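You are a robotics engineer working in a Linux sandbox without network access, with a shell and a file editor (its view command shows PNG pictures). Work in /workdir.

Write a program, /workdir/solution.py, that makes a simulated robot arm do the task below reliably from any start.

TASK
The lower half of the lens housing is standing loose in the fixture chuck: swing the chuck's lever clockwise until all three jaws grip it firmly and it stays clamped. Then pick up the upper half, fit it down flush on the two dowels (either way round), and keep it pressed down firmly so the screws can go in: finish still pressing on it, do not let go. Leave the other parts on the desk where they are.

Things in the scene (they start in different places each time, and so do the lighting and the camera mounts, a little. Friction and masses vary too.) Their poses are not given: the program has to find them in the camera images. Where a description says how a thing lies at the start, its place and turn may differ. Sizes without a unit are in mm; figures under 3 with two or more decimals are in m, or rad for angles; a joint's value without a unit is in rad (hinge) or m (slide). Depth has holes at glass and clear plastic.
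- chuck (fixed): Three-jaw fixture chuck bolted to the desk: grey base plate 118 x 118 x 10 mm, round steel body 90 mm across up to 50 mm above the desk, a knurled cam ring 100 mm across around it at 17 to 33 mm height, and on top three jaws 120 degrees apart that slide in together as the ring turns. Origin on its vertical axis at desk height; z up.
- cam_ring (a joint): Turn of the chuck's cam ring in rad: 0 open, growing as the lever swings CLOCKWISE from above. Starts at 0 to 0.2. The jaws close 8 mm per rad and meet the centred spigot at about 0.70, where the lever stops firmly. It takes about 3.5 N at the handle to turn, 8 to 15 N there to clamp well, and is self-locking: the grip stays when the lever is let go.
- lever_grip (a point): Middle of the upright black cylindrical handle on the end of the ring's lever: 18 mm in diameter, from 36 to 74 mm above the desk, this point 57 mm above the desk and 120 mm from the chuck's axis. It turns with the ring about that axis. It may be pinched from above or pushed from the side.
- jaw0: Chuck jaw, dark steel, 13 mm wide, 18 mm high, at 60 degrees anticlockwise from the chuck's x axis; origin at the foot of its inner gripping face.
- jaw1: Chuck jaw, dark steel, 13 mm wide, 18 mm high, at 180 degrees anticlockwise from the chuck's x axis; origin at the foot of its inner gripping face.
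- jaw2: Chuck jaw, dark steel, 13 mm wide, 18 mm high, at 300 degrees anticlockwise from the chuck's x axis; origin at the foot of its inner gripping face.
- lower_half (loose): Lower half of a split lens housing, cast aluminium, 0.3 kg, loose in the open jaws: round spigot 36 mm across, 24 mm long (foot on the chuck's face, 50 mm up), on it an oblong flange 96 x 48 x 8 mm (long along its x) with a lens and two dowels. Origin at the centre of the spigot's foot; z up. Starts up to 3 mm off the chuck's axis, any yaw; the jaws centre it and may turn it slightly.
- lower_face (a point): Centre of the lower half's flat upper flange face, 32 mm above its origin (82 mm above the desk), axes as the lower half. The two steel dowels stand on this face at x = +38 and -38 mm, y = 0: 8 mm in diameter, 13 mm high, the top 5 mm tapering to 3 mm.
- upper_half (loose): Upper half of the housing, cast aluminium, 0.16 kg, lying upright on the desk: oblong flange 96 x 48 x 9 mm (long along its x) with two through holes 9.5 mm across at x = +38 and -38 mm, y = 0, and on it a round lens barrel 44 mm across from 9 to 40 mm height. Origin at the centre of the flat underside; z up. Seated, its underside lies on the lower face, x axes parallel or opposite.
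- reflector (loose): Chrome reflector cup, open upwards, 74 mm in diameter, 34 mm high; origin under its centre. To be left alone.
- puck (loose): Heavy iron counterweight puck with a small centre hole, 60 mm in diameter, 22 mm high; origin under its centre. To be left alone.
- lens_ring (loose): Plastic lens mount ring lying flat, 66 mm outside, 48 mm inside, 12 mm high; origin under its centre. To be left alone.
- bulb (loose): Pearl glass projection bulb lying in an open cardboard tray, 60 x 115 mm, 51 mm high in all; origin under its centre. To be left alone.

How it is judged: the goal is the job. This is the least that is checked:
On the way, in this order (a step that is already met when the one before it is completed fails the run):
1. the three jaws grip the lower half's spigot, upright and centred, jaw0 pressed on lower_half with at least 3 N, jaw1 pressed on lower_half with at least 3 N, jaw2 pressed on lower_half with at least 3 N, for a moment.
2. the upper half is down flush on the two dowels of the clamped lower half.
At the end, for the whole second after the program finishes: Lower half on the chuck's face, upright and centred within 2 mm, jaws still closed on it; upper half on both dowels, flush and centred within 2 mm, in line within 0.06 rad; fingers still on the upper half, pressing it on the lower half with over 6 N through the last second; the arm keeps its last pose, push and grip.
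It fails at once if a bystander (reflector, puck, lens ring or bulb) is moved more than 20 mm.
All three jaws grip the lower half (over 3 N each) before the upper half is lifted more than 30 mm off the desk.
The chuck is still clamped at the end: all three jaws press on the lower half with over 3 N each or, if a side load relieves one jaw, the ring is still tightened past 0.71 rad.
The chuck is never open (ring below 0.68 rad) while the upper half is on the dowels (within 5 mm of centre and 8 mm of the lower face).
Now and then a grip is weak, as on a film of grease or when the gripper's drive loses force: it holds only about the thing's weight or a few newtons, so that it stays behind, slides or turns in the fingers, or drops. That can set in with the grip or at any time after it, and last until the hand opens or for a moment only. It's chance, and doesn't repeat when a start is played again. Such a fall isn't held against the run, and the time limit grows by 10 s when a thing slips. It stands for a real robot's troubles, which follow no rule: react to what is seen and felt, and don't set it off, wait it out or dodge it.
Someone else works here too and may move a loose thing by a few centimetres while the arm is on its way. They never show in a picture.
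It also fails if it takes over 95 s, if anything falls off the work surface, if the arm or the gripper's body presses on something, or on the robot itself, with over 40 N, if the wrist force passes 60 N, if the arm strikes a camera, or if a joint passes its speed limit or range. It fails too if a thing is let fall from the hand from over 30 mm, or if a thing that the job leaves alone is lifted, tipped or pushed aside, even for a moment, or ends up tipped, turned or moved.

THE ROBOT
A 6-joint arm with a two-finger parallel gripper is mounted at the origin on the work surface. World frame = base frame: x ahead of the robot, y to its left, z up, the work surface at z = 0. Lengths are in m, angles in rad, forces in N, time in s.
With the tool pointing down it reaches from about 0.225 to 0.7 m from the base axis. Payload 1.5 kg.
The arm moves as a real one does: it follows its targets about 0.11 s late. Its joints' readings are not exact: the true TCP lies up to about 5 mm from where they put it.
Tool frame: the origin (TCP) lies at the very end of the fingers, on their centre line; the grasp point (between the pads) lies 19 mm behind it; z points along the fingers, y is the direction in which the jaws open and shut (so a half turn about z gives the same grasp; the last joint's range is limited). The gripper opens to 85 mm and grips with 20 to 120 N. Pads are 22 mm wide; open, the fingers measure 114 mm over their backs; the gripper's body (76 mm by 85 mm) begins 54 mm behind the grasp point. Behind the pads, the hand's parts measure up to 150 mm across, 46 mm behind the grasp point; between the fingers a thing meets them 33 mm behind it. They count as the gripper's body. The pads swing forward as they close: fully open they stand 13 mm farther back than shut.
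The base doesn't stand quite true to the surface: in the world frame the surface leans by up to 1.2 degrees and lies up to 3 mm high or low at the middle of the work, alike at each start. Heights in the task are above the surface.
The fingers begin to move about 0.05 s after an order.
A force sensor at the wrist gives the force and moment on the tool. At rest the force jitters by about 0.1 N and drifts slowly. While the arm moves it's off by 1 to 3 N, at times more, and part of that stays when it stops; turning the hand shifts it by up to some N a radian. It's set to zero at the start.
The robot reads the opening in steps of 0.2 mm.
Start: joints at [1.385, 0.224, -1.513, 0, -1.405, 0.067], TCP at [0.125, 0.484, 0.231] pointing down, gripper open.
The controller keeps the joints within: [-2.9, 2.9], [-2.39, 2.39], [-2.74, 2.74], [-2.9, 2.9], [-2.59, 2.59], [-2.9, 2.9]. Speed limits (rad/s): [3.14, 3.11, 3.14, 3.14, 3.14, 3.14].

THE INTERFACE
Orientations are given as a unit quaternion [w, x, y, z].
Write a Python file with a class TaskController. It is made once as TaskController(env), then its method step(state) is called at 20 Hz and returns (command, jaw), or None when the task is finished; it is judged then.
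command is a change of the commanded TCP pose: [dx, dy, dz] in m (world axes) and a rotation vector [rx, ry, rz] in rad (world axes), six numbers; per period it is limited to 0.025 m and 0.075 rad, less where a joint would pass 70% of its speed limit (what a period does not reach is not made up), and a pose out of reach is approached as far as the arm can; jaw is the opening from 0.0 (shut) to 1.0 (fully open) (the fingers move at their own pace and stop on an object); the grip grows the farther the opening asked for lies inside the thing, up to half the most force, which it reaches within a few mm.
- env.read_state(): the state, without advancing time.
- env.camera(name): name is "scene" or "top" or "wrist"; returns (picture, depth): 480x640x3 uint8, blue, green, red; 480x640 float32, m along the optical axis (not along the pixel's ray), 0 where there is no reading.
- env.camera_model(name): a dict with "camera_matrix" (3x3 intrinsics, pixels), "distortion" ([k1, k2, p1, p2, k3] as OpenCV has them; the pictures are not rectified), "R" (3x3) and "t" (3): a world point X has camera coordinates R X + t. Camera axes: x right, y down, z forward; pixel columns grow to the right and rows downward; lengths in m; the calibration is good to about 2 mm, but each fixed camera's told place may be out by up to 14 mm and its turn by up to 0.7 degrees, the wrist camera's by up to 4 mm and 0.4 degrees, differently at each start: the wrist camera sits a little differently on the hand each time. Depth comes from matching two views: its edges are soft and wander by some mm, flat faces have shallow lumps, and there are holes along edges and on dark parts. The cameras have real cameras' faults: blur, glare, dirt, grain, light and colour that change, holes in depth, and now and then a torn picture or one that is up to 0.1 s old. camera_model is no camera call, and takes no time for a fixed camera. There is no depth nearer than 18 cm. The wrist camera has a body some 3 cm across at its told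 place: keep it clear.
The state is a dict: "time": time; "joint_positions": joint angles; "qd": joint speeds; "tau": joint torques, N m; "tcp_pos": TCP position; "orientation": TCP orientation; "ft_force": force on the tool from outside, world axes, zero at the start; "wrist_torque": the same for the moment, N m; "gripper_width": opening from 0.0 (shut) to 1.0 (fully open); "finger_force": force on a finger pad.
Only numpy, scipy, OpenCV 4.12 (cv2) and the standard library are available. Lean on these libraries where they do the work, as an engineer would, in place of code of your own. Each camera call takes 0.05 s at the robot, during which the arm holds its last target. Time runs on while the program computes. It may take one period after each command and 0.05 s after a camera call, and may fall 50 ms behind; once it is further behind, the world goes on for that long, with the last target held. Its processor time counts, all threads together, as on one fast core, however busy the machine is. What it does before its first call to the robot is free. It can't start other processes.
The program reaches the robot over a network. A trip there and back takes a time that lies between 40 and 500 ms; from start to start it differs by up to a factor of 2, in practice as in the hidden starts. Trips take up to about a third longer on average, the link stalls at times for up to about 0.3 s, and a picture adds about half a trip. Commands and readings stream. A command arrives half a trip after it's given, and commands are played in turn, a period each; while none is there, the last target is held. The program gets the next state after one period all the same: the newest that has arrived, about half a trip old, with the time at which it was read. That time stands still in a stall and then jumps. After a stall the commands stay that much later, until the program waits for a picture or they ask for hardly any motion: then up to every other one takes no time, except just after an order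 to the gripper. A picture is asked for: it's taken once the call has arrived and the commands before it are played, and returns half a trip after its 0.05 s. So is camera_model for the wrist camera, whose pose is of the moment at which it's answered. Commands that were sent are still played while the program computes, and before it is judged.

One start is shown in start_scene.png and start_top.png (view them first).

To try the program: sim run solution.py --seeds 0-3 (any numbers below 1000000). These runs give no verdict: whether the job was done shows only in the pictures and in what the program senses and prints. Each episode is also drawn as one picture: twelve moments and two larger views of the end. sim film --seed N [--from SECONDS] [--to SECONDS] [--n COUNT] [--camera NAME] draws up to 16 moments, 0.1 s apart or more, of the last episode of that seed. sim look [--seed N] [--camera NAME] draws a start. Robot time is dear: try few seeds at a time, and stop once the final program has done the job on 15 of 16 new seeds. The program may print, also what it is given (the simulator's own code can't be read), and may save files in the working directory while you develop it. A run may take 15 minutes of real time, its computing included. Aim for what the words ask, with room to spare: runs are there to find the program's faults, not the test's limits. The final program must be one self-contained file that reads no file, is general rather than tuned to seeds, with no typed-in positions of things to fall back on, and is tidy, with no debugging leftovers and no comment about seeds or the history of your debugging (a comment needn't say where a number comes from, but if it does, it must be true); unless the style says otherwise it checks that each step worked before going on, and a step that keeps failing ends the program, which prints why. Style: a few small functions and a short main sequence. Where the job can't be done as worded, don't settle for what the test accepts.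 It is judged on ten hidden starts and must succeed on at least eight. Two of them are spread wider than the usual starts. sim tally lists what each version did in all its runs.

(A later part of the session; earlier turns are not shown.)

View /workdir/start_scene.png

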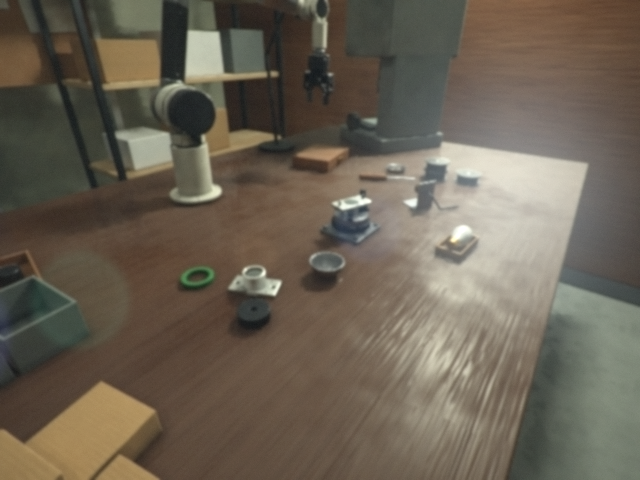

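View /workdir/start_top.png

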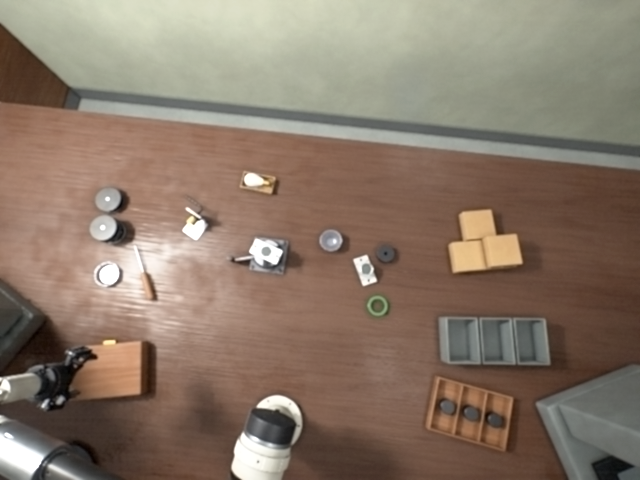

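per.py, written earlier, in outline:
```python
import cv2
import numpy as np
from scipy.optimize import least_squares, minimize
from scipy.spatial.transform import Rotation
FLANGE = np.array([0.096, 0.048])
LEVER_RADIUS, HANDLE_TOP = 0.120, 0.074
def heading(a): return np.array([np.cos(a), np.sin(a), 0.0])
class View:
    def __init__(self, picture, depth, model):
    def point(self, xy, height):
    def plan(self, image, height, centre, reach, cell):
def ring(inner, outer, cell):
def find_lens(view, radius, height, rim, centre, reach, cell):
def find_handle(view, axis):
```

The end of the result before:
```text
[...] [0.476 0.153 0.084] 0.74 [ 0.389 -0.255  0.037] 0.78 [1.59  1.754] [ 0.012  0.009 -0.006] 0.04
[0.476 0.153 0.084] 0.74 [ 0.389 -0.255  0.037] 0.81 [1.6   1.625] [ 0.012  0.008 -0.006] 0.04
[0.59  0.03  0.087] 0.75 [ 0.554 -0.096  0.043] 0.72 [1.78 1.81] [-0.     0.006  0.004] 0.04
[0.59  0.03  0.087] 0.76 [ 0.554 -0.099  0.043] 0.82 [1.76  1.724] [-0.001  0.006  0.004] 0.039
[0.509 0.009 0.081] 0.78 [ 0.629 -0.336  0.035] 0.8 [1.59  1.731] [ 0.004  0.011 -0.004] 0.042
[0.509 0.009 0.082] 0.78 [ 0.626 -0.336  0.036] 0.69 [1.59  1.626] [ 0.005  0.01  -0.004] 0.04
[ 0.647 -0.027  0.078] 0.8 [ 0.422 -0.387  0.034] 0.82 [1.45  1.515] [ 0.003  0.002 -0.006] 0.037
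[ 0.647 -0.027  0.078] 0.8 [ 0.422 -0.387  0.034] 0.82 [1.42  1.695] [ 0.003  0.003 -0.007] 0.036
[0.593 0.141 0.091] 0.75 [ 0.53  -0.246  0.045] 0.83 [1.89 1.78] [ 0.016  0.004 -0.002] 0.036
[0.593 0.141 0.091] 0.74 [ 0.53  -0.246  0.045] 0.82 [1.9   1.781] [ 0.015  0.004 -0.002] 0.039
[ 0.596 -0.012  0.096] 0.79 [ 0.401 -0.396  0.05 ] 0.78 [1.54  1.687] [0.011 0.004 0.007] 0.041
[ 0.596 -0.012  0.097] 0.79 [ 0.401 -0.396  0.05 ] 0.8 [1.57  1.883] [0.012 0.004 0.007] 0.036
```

```bash
cd /workdir; cat > k.py <<'E'
import pickle,numpy as np
_,L=pickle.load(open('d/e1_0.pk','rb'))
q=np.array([s['joint_positions'] for s in L]); p=np.array([s['tcp_pos'] for s in L])
r=p[:,0]*np.cos(q[:,0])+p[:,1]*np.sin(q[:,0]); print((p[:,1]*np.cos(q[:,0])-p[:,0]*np.sin(q[:,0]))[::40])
a=q[:,1];b=q[:,1]-q[:,2];c=b-q[:,4];o=np.ones(len(a));z=0*o
A=np.r_[np.c_[np.sin(a),np.sin(b),np.cos(b),np.sin(c),z],np.c_[np.cos(a),np.cos(b),-np.sin(b),np.cos(c),o]]
x=np.linalg.lstsq(A,np.r_[r,p[:,2]],rcond=None);print(x[:2])
for s in L[:80:2]: print(s['time'],s['tcp_pos'].round(4),s['ft_force'].round(2))
E
python3 k.py
```

```text
[-0.03326725 -0.03326763 -0.03326517 -0.03326851 -0.03326766 -0.0333321
 -0.03348824]
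(array([ 3.57381865e-01,  4.25441657e-01, -2.53252416e-05,  3.09120135e-01,
        2.62293557e-01]), array([4.62754854e-08]))
0.0 [0.125  0.4838 0.2307] [0. 0. 0.]
1.3333 [0.125  0.4838 0.2307] [-0.02  0.05 -0.  ]
1.425 [0.125  0.4838 0.2307] [0.03 0.02 0.02]
1.5667 [0.125  0.4838 0.2307] [ 0.   -0.04 -0.15]
1.65 [0.125  0.4839 0.2311] [-0.27  0.61 -0.28]
1.7667 [0.1269 0.4809 0.2323] [-1.13  0.98  0.37]
1.8583 [0.1314 0.4731 0.232 ] [-0.45  0.87  2.36]
1.9583 [0.139  0.4625 0.2323] [-0.29  0.41 -0.42]
2.0417 [0.1469 0.4513 0.2328] [-1.02  0.5   0.4 ]
2.1417 [0.1577 0.4355 0.2336] [-0.42  2.31 -0.52]
2.225 [0.1679 0.4205 0.2343] [ 1.71  0.94 -0.62]
2.3667 [0.1875 0.3918 0.2356] [-0.22  0.46  0.86]
2.4417 [0.199  0.3754 0.2364] [-2.39 -1.67  0.23]
2.5417 [0.2153 0.3527 0.2375] [-2.16  0.19  0.2 ]
2.6667 [0.2371 0.3229 0.239 ] [-1.71  0.04  2.42]
2.7667 [0.2538 0.2981 0.2402] [-3.54 -0.52  0.99]
2.8583 [0.2694 0.2754 0.2412] [-1.45  0.01 -1.01]
2.925 [0.2811 0.2582 0.242 ] [-3.91 -1.17  0.77]
3.0 [0.2943 0.2387 0.2429] [-4.67 -1.45 -0.35]
3.1667 [0.3223 0.1957 0.244 ] [-3.47 -0.34  0.45]
3.275 [0.3381 0.1683 0.2448] [-3.01 -0.21 -1.42]
3.35 [0.3498 0.1512 0.246 ] [-5.96 -2.04 -0.82]
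3.4667 [0.3668 0.1263 0.2473] [-4.62 -0.32  0.35]
3.5667 [0.3799 0.1069 0.2482] [-6.06 -0.73 -2.16]
3.675 [0.3923 0.0885 0.249 ] [-5.4  -0.28 -1.36]
3.7583 [0.4005 0.0765 0.2496] [-3.75 -0.12 -0.6 ]
3.8667 [0.409  0.0638 0.2501] [-5.52 -0.32 -1.14]
3.9417 [0.4136 0.0573 0.2505] [-6.19 -0.78 -2.29]
4.0667 [0.4186 0.0513 0.2506] [-4.85  0.29  0.13]
4.1667 [0.4196 0.0502 0.2504] [-5.33  0.07 -0.19]
4.2667 [0.4197 0.0503 0.2505] [-5.21  0.08 -0.06]
4.3667 [0.4199 0.0503 0.2506] [-5.22  0.04  0.16]
5.1167 [0.4201 0.0503 0.2506] [-5.26  0.13 -0.03]
5.225 [0.4201 0.0503 0.2506] [-5.38  0.08 -0.08]
5.3083 [0.4201 0.0503 0.2506] [-5.39  0.17 -0.08]
5.4083 [0.4201 0.0503 0.2505] [-5.4   0.02 -0.18]
5.5167 [0.4201 0.0503 0.2504] [-5.33  0.03  0.1 ]
5.6083 [0.4201 0.0503 0.2503] [-5.39  0.21 -0.07]
5.7167 [0.4209 0.0505 0.2496] [-5.53  0.2  -0.27]
5.825 [0.4208 0.0505 0.2463] [-5.56  0.12 -0.  ]
```

```bash
cd /workdir; cat > arm.py <<'E'
DT=.05
class Arm:
    def __init__(s, env):
        s.env=env; s.state=env.read_state(); s.jaw=1.0; s.sync(); s.level=Rotation.identity()
    def sync(s):
        s.pos=np.array(s.state['tcp_pos']); w,x,y,z=s.state['orientation']; s.rot=Rotation.from_quat([x,y,z,w])
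        m=s.rot.as_matrix(); s.yaw=np.arctan2(m[1,0],m[0,0])
    def goto(s,pos,yaw):
        rot=s.level*Rotation.from_euler('xz',[np.pi,yaw])
        c=np.r_[pos-s.pos,(rot*s.rot.inv()).as_rotvec()]
        s.pos,s.rot,s.yaw=np.array(pos),rot,yaw
        yield c,s.jaw
    def move(s,pos,yaw=None,speed=.3):
        yaw=s.yaw if yaw is None else yaw
        p0,y0=s.pos,s.yaw
        n=int(max(1.5*np.linalg.norm(pos-p0)/speed,1.5*abs(yaw-y0)/1.3,.4)/DT)+1
        for u in np.linspace(0,1,n+1)[1:]:
            u=u*u*(3-2*u)
            yield from s.goto(p0+u*(pos-p0),y0+u*(yaw-y0))
    def wait(s,T):
        F=[]
        for _ in range(round(T/DT)):
            yield np.zeros(6),s.jaw
            F.append(s.state['ft_force'])
        return np.mean(F[-4:],axis=0)
E
(cat per.py arm.py; cat <<'E'
import pickle,hashlib
np.set_printoptions(precision=4,suppress=True)
def find_yaw(v,c,h,lo,hi):
    e=v.plan(((v.height>lo)&(v.height<hi))*1.-(v.height<lo),h,c,.06,.001)
    y,x=np.mgrid[-60:61,-60:61]*.001
    A=np.radians(np.arange(0,180,1))
    s=[e[(abs(x*np.cos(a)+y*np.sin(a))<.048)&(abs(-x*np.sin(a)+y*np.cos(a))<.024)].sum() for a in A]
    return A[np.argmax(s)]
def near(a,ref): return ref+(a-ref+np.pi/2)%np.pi-np.pi/2
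class TaskController:
    def __init__(s,env):
        s.env=env; s.a=Arm(env); s.g=s.run(); s.out={}; s.log=[]; s.tag=''
    def look(s,name,cam='wrist'):
        im,d=s.env.camera(cam); m=s.env.camera_model(cam); s.out[name]=(im,d,m,s.env.read_state())
        return View(im,d,m)
    def run(s):
        a=s.a; Z=np.array([0,0,1.])
        v=s.look('top','top'); c=np.array([.35,0,0])
        lo,_=find_lens(v,.013,.083,(.07,.095),c,.55,.003); up,_=find_lens(v,.018,.04,(.01,.05),c,.55,.003)
        ang,_=find_handle(v,lo)
        yaw=ang-np.pi/2
        yield from a.move(lo+.04*heading(ang)-.03*heading(yaw)+.13*Z,yaw)
        yield from a.wait(.3)
        v=s.look('chuck'); lo,sc=find_lens(v,.013,.083,(.075,.095),lo,.06,.001); ang,s2=find_handle(v,lo); print(lo,sc,ang,s2,v.plane)
        a.level=Rotation.from_rotvec([v.plane[1],-v.plane[0],0])
        def hp(an,h): return v.point(lo+.12*heading(an),h)
        a.jaw=.04/.085; yaw=ang-.45; n=heading(yaw-np.pi/2)
        yield from a.move(hp(ang,.11),yaw)
        yield from a.move(hp(ang,.05),speed=.08)
        f0=yield from a.wait(.8)
        s.look('handle')
        s.tag='lever'
        yield from a.move(hp(ang,.05)+.011*n,speed=.03)
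        an=ang
        while an>ang-.9:
            an-=DT*(.03 if an>ang-.4 else .008)/.12
            yield from a.goto(hp(an,.05)+.011*n,yaw)
            if -(a.state['ft_force']-f0)@heading(an-np.pi/2)>8: break
        for i in range(6):
            f=yield from a.wait(.7); F=-(f-f0)@heading(an-np.pi/2); print('lever',ang-an,F,f-f0,a.pos-a.state['tcp_pos'])
            if F>13: break
            an-=.001/.12
            yield from a.goto(hp(an,.05)+.011*n,yaw)
        s.tag=''
        yield from a.move(hp(an,.05),speed=.05)
        yield from a.move(hp(an,.13))
        fy=find_yaw(v,lo,.082,.076,.09); yaw=near(fy+np.pi/2,0)
        yield from a.move(lo-.02*heading(yaw)+.09*Z,yaw)
        yield from a.wait(.3)
        v=s.look('lower'); lo,sc=find_lens(v,.013,.083,(.075,.095),lo,.06,.001); print(lo,sc)
        yield from a.move(up-.02*heading(0)+.13*Z,0)
        yield from a.wait(.3)
        v=s.look('upper0'); up,sc=find_lens(v,.018,.04,(.02,.05),up,.08,.001); uy=near(find_yaw(v,up,.009,.0045,.05)+np.pi/2,0); print(up,sc,uy)
        a.jaw=1.
        yield from a.move(up+.045*Z,uy)
        yield from a.wait(.3)
        v=s.look('upper1'); up,sc=find_lens(v,.018,.04,(.02,.05),up,.08,.001); print(up,sc)
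        a.jaw=.058/.085
        yield from a.move(v.point(up,.05))
        yield from a.move(v.point(up,.016),speed=.05)
        f0=yield from a.wait(.6)
        s.look('pre'); s.tag='touch'
        for i in range(100):
            yield from a.goto(a.pos-Z*.005*DT,a.yaw)
            if (a.state['ft_force']-f0)[2]>4: break
        f=yield from a.wait(.7); print('touch',a.pos-v.point(up,0),f-f0,a.pos-a.state['tcp_pos'],a.state['gripper_width']*85)
        yield from a.move(a.state['tcp_pos']+.005*Z)
        s.tag='close'; a.jaw=.035/.085
        f=yield from a.wait(1.2); print('grip',f-f0,a.state['gripper_width']*85,a.state['finger_force'])
        s.look('held0'); s.tag=''
        yield from a.move(a.pos+.13*Z,speed=.15)
        f=yield from a.wait(.5); print('lift',f-f0)
        s.look('held1')
        yield from a.move(lo+.06*Z,yaw,speed=.2)
        yield from a.wait(.3)
        s.look('held2')
        yield from a.move(lo+.033*Z,yaw,speed=.05)
        f0=yield from a.wait(.6)
        s.look('held3'); s.tag='ins'
        for i in range(150):
            yield from a.goto(a.pos-Z*.005*DT,a.yaw)
            if (a.state['ft_force']-f0)[2]>8: break
        f=yield from a.wait(.7); print('ins',a.pos-lo,f-f0,a.pos-a.state['tcp_pos'])
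        s.look('held4')
        h=hashlib.md5(s.out['top'][0].tobytes()).hexdigest()[:6]; print(h)
        pickle.dump((s.out,s.log),open(f'd/e3_{h}.pk','wb'))
    def step(s,st):
        s.a.state=st; s.log.append((s.tag,s.a.pos,st))
        return next(s.g,None)
E
) > ex3.py; sim run ex3.py --seeds 0-2
```

```text
seed 0: ran (52.7 s, 0.07 s of it while the program computed)
  peaks (forces smoothed over 0.04 s; joint_speed as a share of its limit): {'wrist_N': 25.62, 'joint_speed': 0.55}
  printed:
    numpy/_core/fromnumeric.py:3860: RuntimeWarning: Mean of empty slice.
      return _methods._mean(a, axis=axis, dtype=dtype,
    numpy/_core/_methods.py:144: RuntimeWarning: invalid value encountered in scalar divide
      ret = ret.dtype.type(ret / rcount)
    [0.525  0.041  0.0835] 0.8919865489006042 1.42 1.9310548 [ 0.0065  0.0015 -0.003 ]
    lever 0.61583333333333 10.35933404721721 [-4.9719  9.7711  2.2671] [ 0.0005 -0.0037 -0.0007]
    lever 0.6241666666666633 11.266564349680872 [-5.4905 10.4959  2.5605] [ 0.0006 -0.0039 -0.0007]
    lever 0.6324999999999966 11.964067367506686 [-6.0957 10.834   2.9596] [ 0.0008 -0.0042 -0.0006]
    lever 0.6408333333333299 12.942910182685448 [-6.5925 11.6802  3.1098] [ 0.001  -0.0045 -0.0006]
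    lever 0.6491666666666632 13.710164388246003 [-7.2219 12.0982  3.5776] [ 0.0012 -0.0048 -0.0006]
    [0.524  0.043  0.0831] 0.8907036185264587
    [ 0.495  -0.231   0.0387] 0.6034876704216003 1.413716694115407
    [ 0.495  -0.23    0.0379] 0.6169312596321106
    touch [0.     0.     0.0025] [-3.9229  3.1223 24.6171] [-0.0002 -0.0003 -0.0031] 58.02892271662763
    grip [ 0.2927 -0.0318 -1.7392] 42.46018735362997 61.156560525123496
    lift [ 0.3021 -0.0232 -1.6627]
    ins [0.     0.     0.0025] [-2.4051 -2.1702 23.5641] [-0.0007 -0.     -0.0036]
    954c20
seed 1: ran (53.37 s, 0.11 s of it while the program computed)
  peaks (forces smoothed over 0.04 s; joint_speed as a share of its limit): {'wrist_N': 25.98, 'joint_speed': 0.47}
  printed:
    numpy/_core/fromnumeric.py:3860: RuntimeWarning: Mean of empty slice.
      return _methods._mean(a, axis=axis, dtype=dtype,
    numpy/_core/_methods.py:144: RuntimeWarning: invalid value encountered in scalar divide
      ret = ret.dtype.type(ret / rcount)
    [0.64   0.104  0.0847] 0.8901624083518982 2.06 1.8047891 [ 0.0038 -0.004  -0.0003]
    lever 0.72583333333334 10.573709666042081 [-9.6778  4.9719  3.133 ] [ 0.0015 -0.0011 -0.0004]
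    lever 0.7341666666666733 11.612217283025297 [-10.6186   5.4042   3.4893] [ 0.0018 -0.0012 -0.0004]
    lever 0.7425000000000066 12.381475055095626 [-11.4463   5.1891   3.9215] [ 0.0021 -0.0014 -0.0004]
    lever 0.7508333333333399 13.441069875249246 [-12.3723   5.7597   4.3468] [ 0.0023 -0.0015 -0.0004]
    [0.643  0.103  0.0846] 0.8912445306777954
    [ 0.691  -0.147   0.0405] 0.6054508090019226 1.1519173063162569
    [ 0.691  -0.149   0.0416] 0.7031587958335876
    touch [ 0.  0. -0.] [-4.7243  1.1197 17.1018] [-0.0004 -0.0001 -0.0034] 58.02892271662763
    grip [-0.6514 -1.6302 18.7345] 42.46018735362997 63.245974058518186
    lift [-0.1505 -0.0891 -1.9947]
    ins [0.    0.    0.002] [-7.4478 -3.9602 20.7318] [-0.0003  0.0003 -0.0035]
    560518
seed 2: ran (48.83 s, 0.12 s of it while the program computed)
  peaks (forces smoothed over 0.04 s; joint_speed as a share of its limit): {'wrist_N': 23.1, 'joint_speed': 0.39}; upsets: ['upper_half was moved 19 mm at 21.7 s']
  printed:
    numpy/_core/fromnumeric.py:3860: RuntimeWarning: Mean of empty slice.
      return _methods._mean(a, axis=axis, dtype=dtype,
    numpy/_core/_methods.py:144: RuntimeWarning: invalid value encountered in scalar divide
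      ret = ret.dtype.type(ret / rcount)
    [ 0.582  -0.02    0.0831] 0.8900171518325806 1.52 1.8926679 [ 0.0053 -0.0075 -0.0032]
    lever 0.6491666666666663 10.813182811995686 [-6.2722  9.3386  1.3958] [ 0.0013 -0.002  -0.0004]
    lever 0.6574999999999996 11.765266023193751 [-6.9092 10.0193  1.7103] [ 0.0014 -0.0022 -0.0004]
    lever 0.6658333333333329 12.486634973650775 [-7.6536 10.224   2.2143] [ 0.0017 -0.0025 -0.0003]
    lever 0.6741666666666662 13.426452936872694 [-8.2602 10.9235  2.4187] [ 0.0018 -0.0028 -0.0003]
    [ 0.584  -0.021   0.0822] 0.8901455402374268
    [ 0.401  -0.413   0.0381] 0.6125375032424927 1.413716694115407
    [ 0.404  -0.411   0.0369] 0.6836915016174316
    touch [0.     0.     0.0025] [-1.9202  2.8594 21.6261] [-0.0002 -0.0002 -0.003 ] 58.02892271662763
    grip [ 1.1164 -0.1196  5.5479] 42.46018735362997 69.39130058395676
    lift [ 0.0644  0.1569 -1.5499]
    ins [0.    0.    0.016] [-5.3626  0.1772 18.6927] [-0.0007 -0.0006 -0.0033]
    b4d6a0
seed 0 drawn, picture: /workdir/pics/film_21_0.png
seed 1 drawn, picture: /workdir/pics/film_21_1.png
seed 2 drawn, picture: /workdir/pics/film_21_2.png
3 run
```

```bash
cd /workdir; cat > v3.py <<'E'
from per import *
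import pickle,sys
def col(v):
    C=cv2.applyColorMap(np.clip(np.nan_to_num(v.height+.01)/.11*255,0,255).astype('u1'),cv2.COLORMAP_TURBO); C[v.hole]=0; return C
for k,names in enumerate((['lower','upper1'],['held1','held3'])):
    rows=[]
    for h in ('954c20','560518','b4d6a0'):
        o,_=pickle.load(open(f'd/e3_{h}.pk','rb')); r=[]
        for n in names:
            v=View(*o[n][:3]); r+=[v.picture[:,100:],col(v)[:,100:]]
        rows.append(np.hstack(r))
    cv2.imwrite(f'm{k}.png',np.vstack(rows))
E
python3 v3.py 2>/dev/null
```

View /workdir/m0.png

View /workdir/m1.png

View /workdir/pics/film_21_0.png

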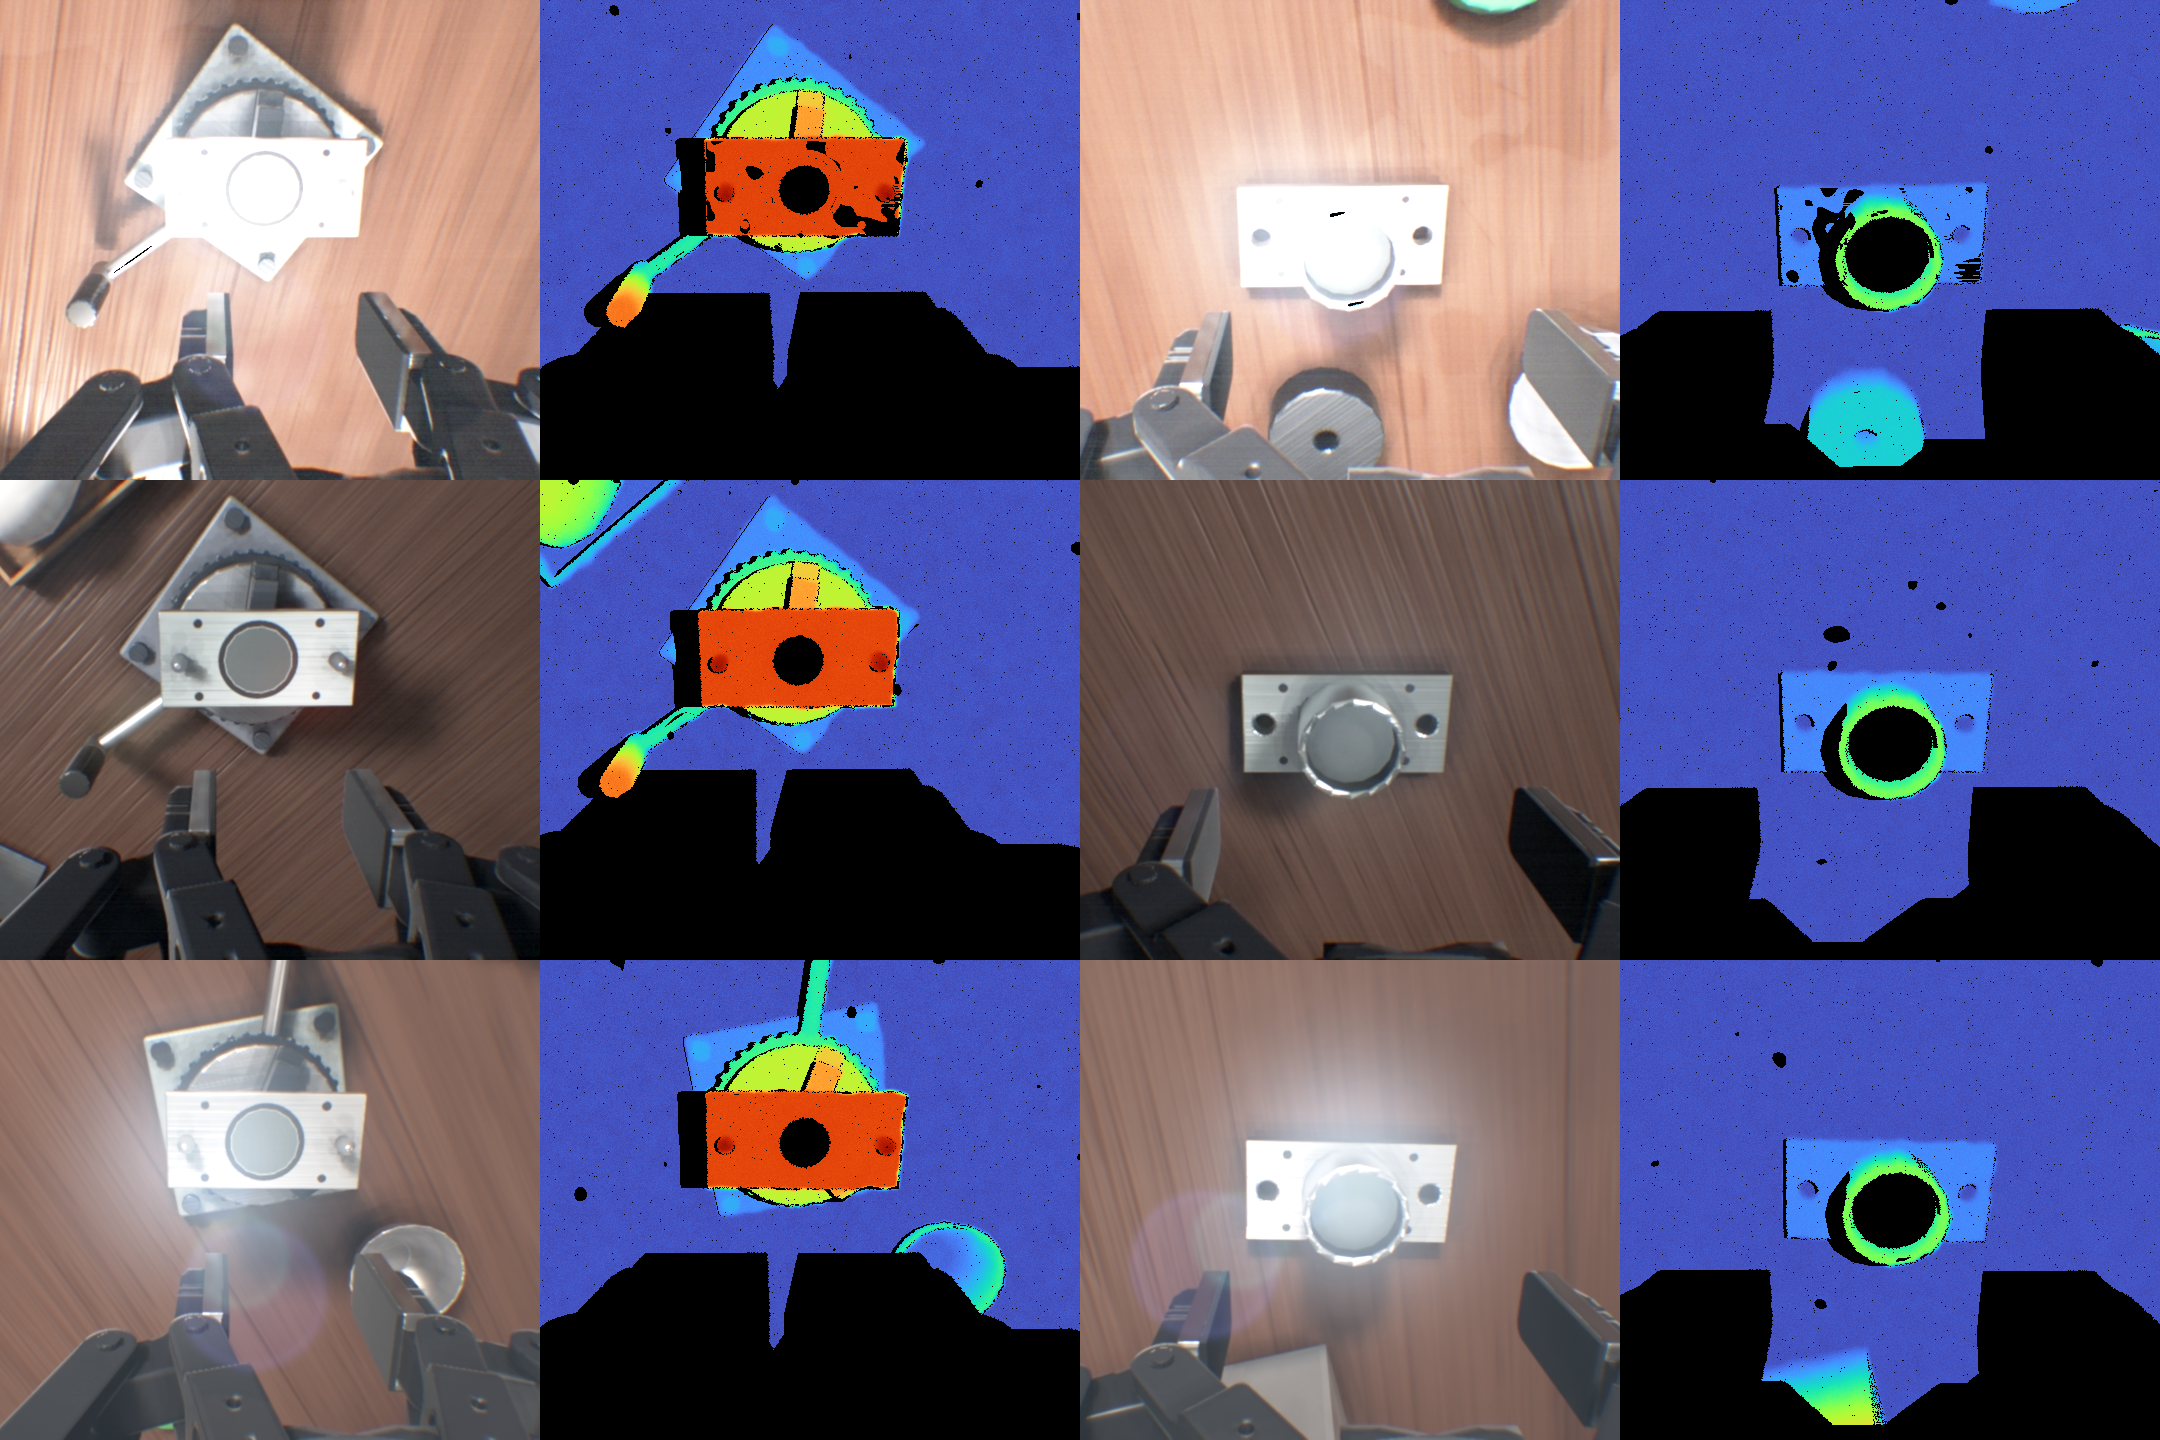

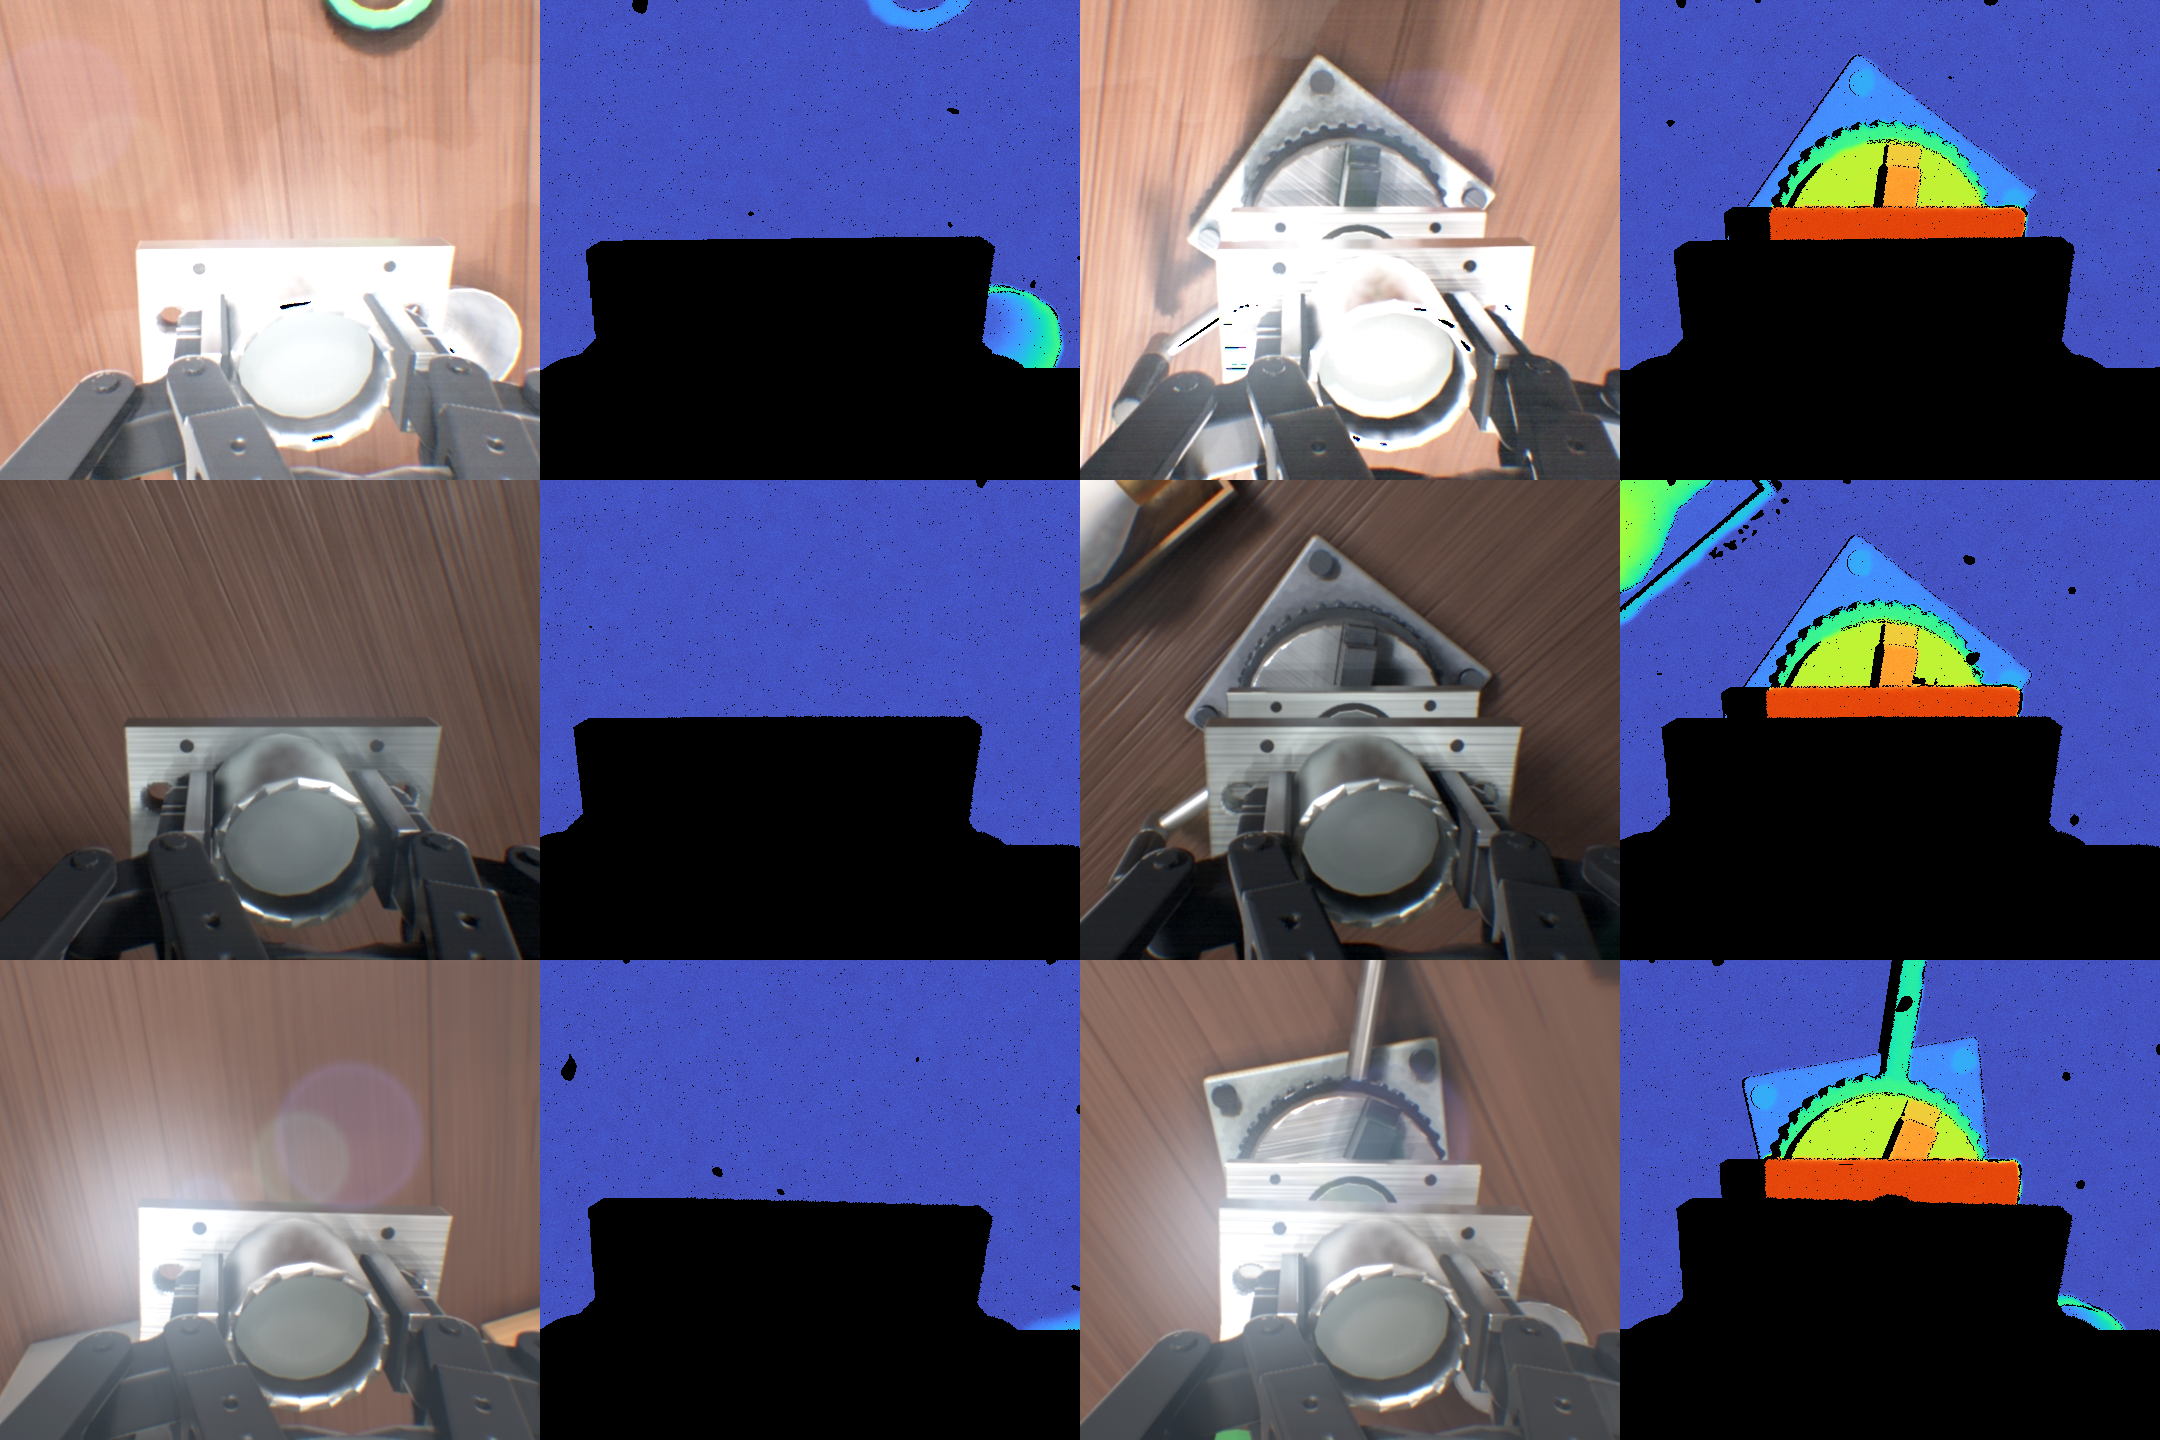

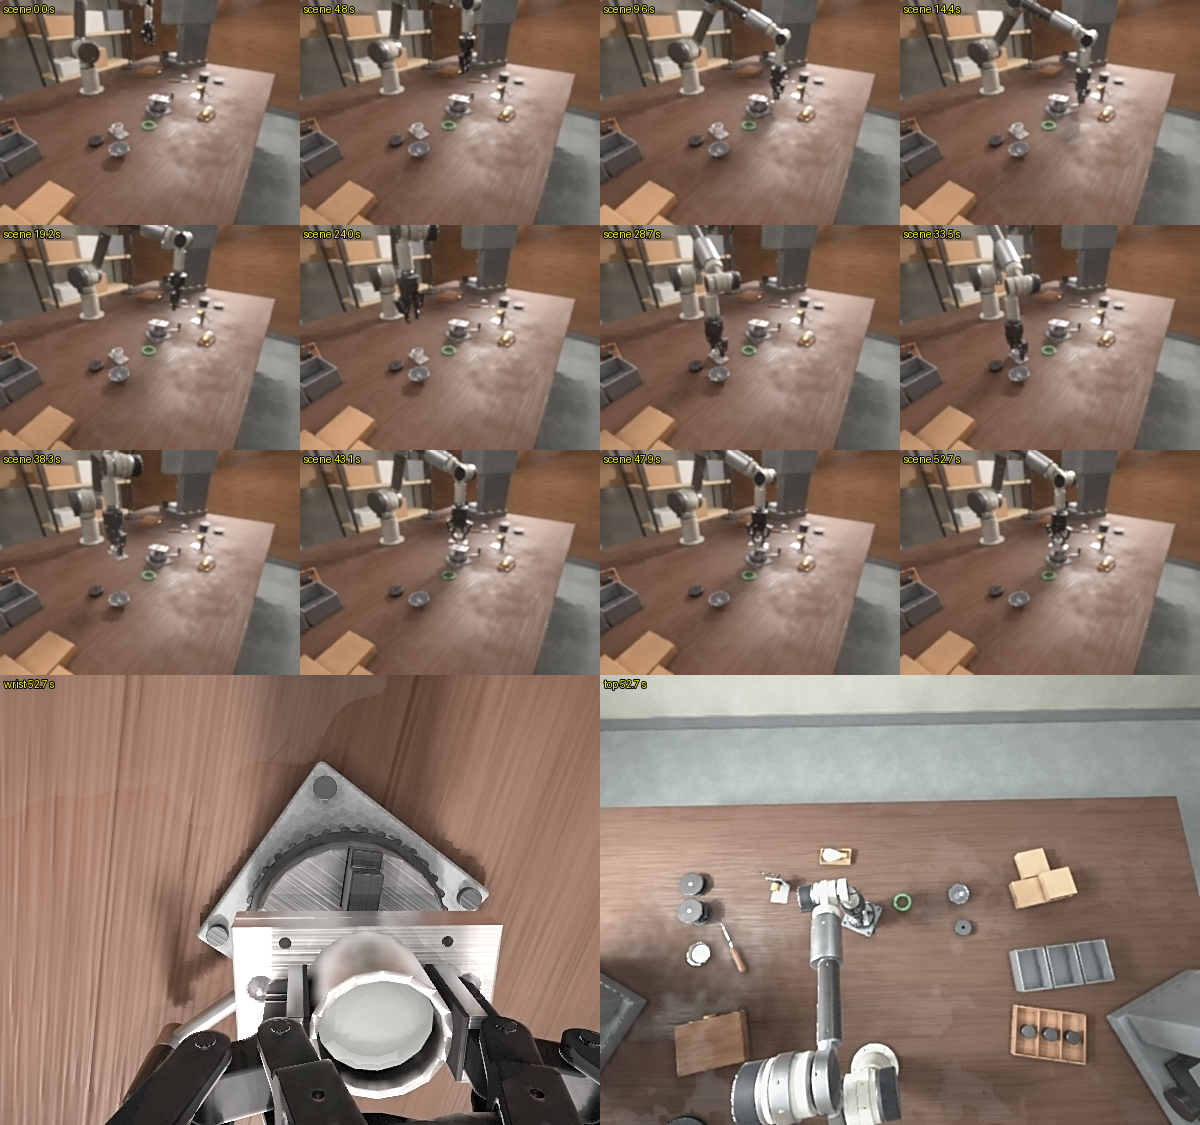

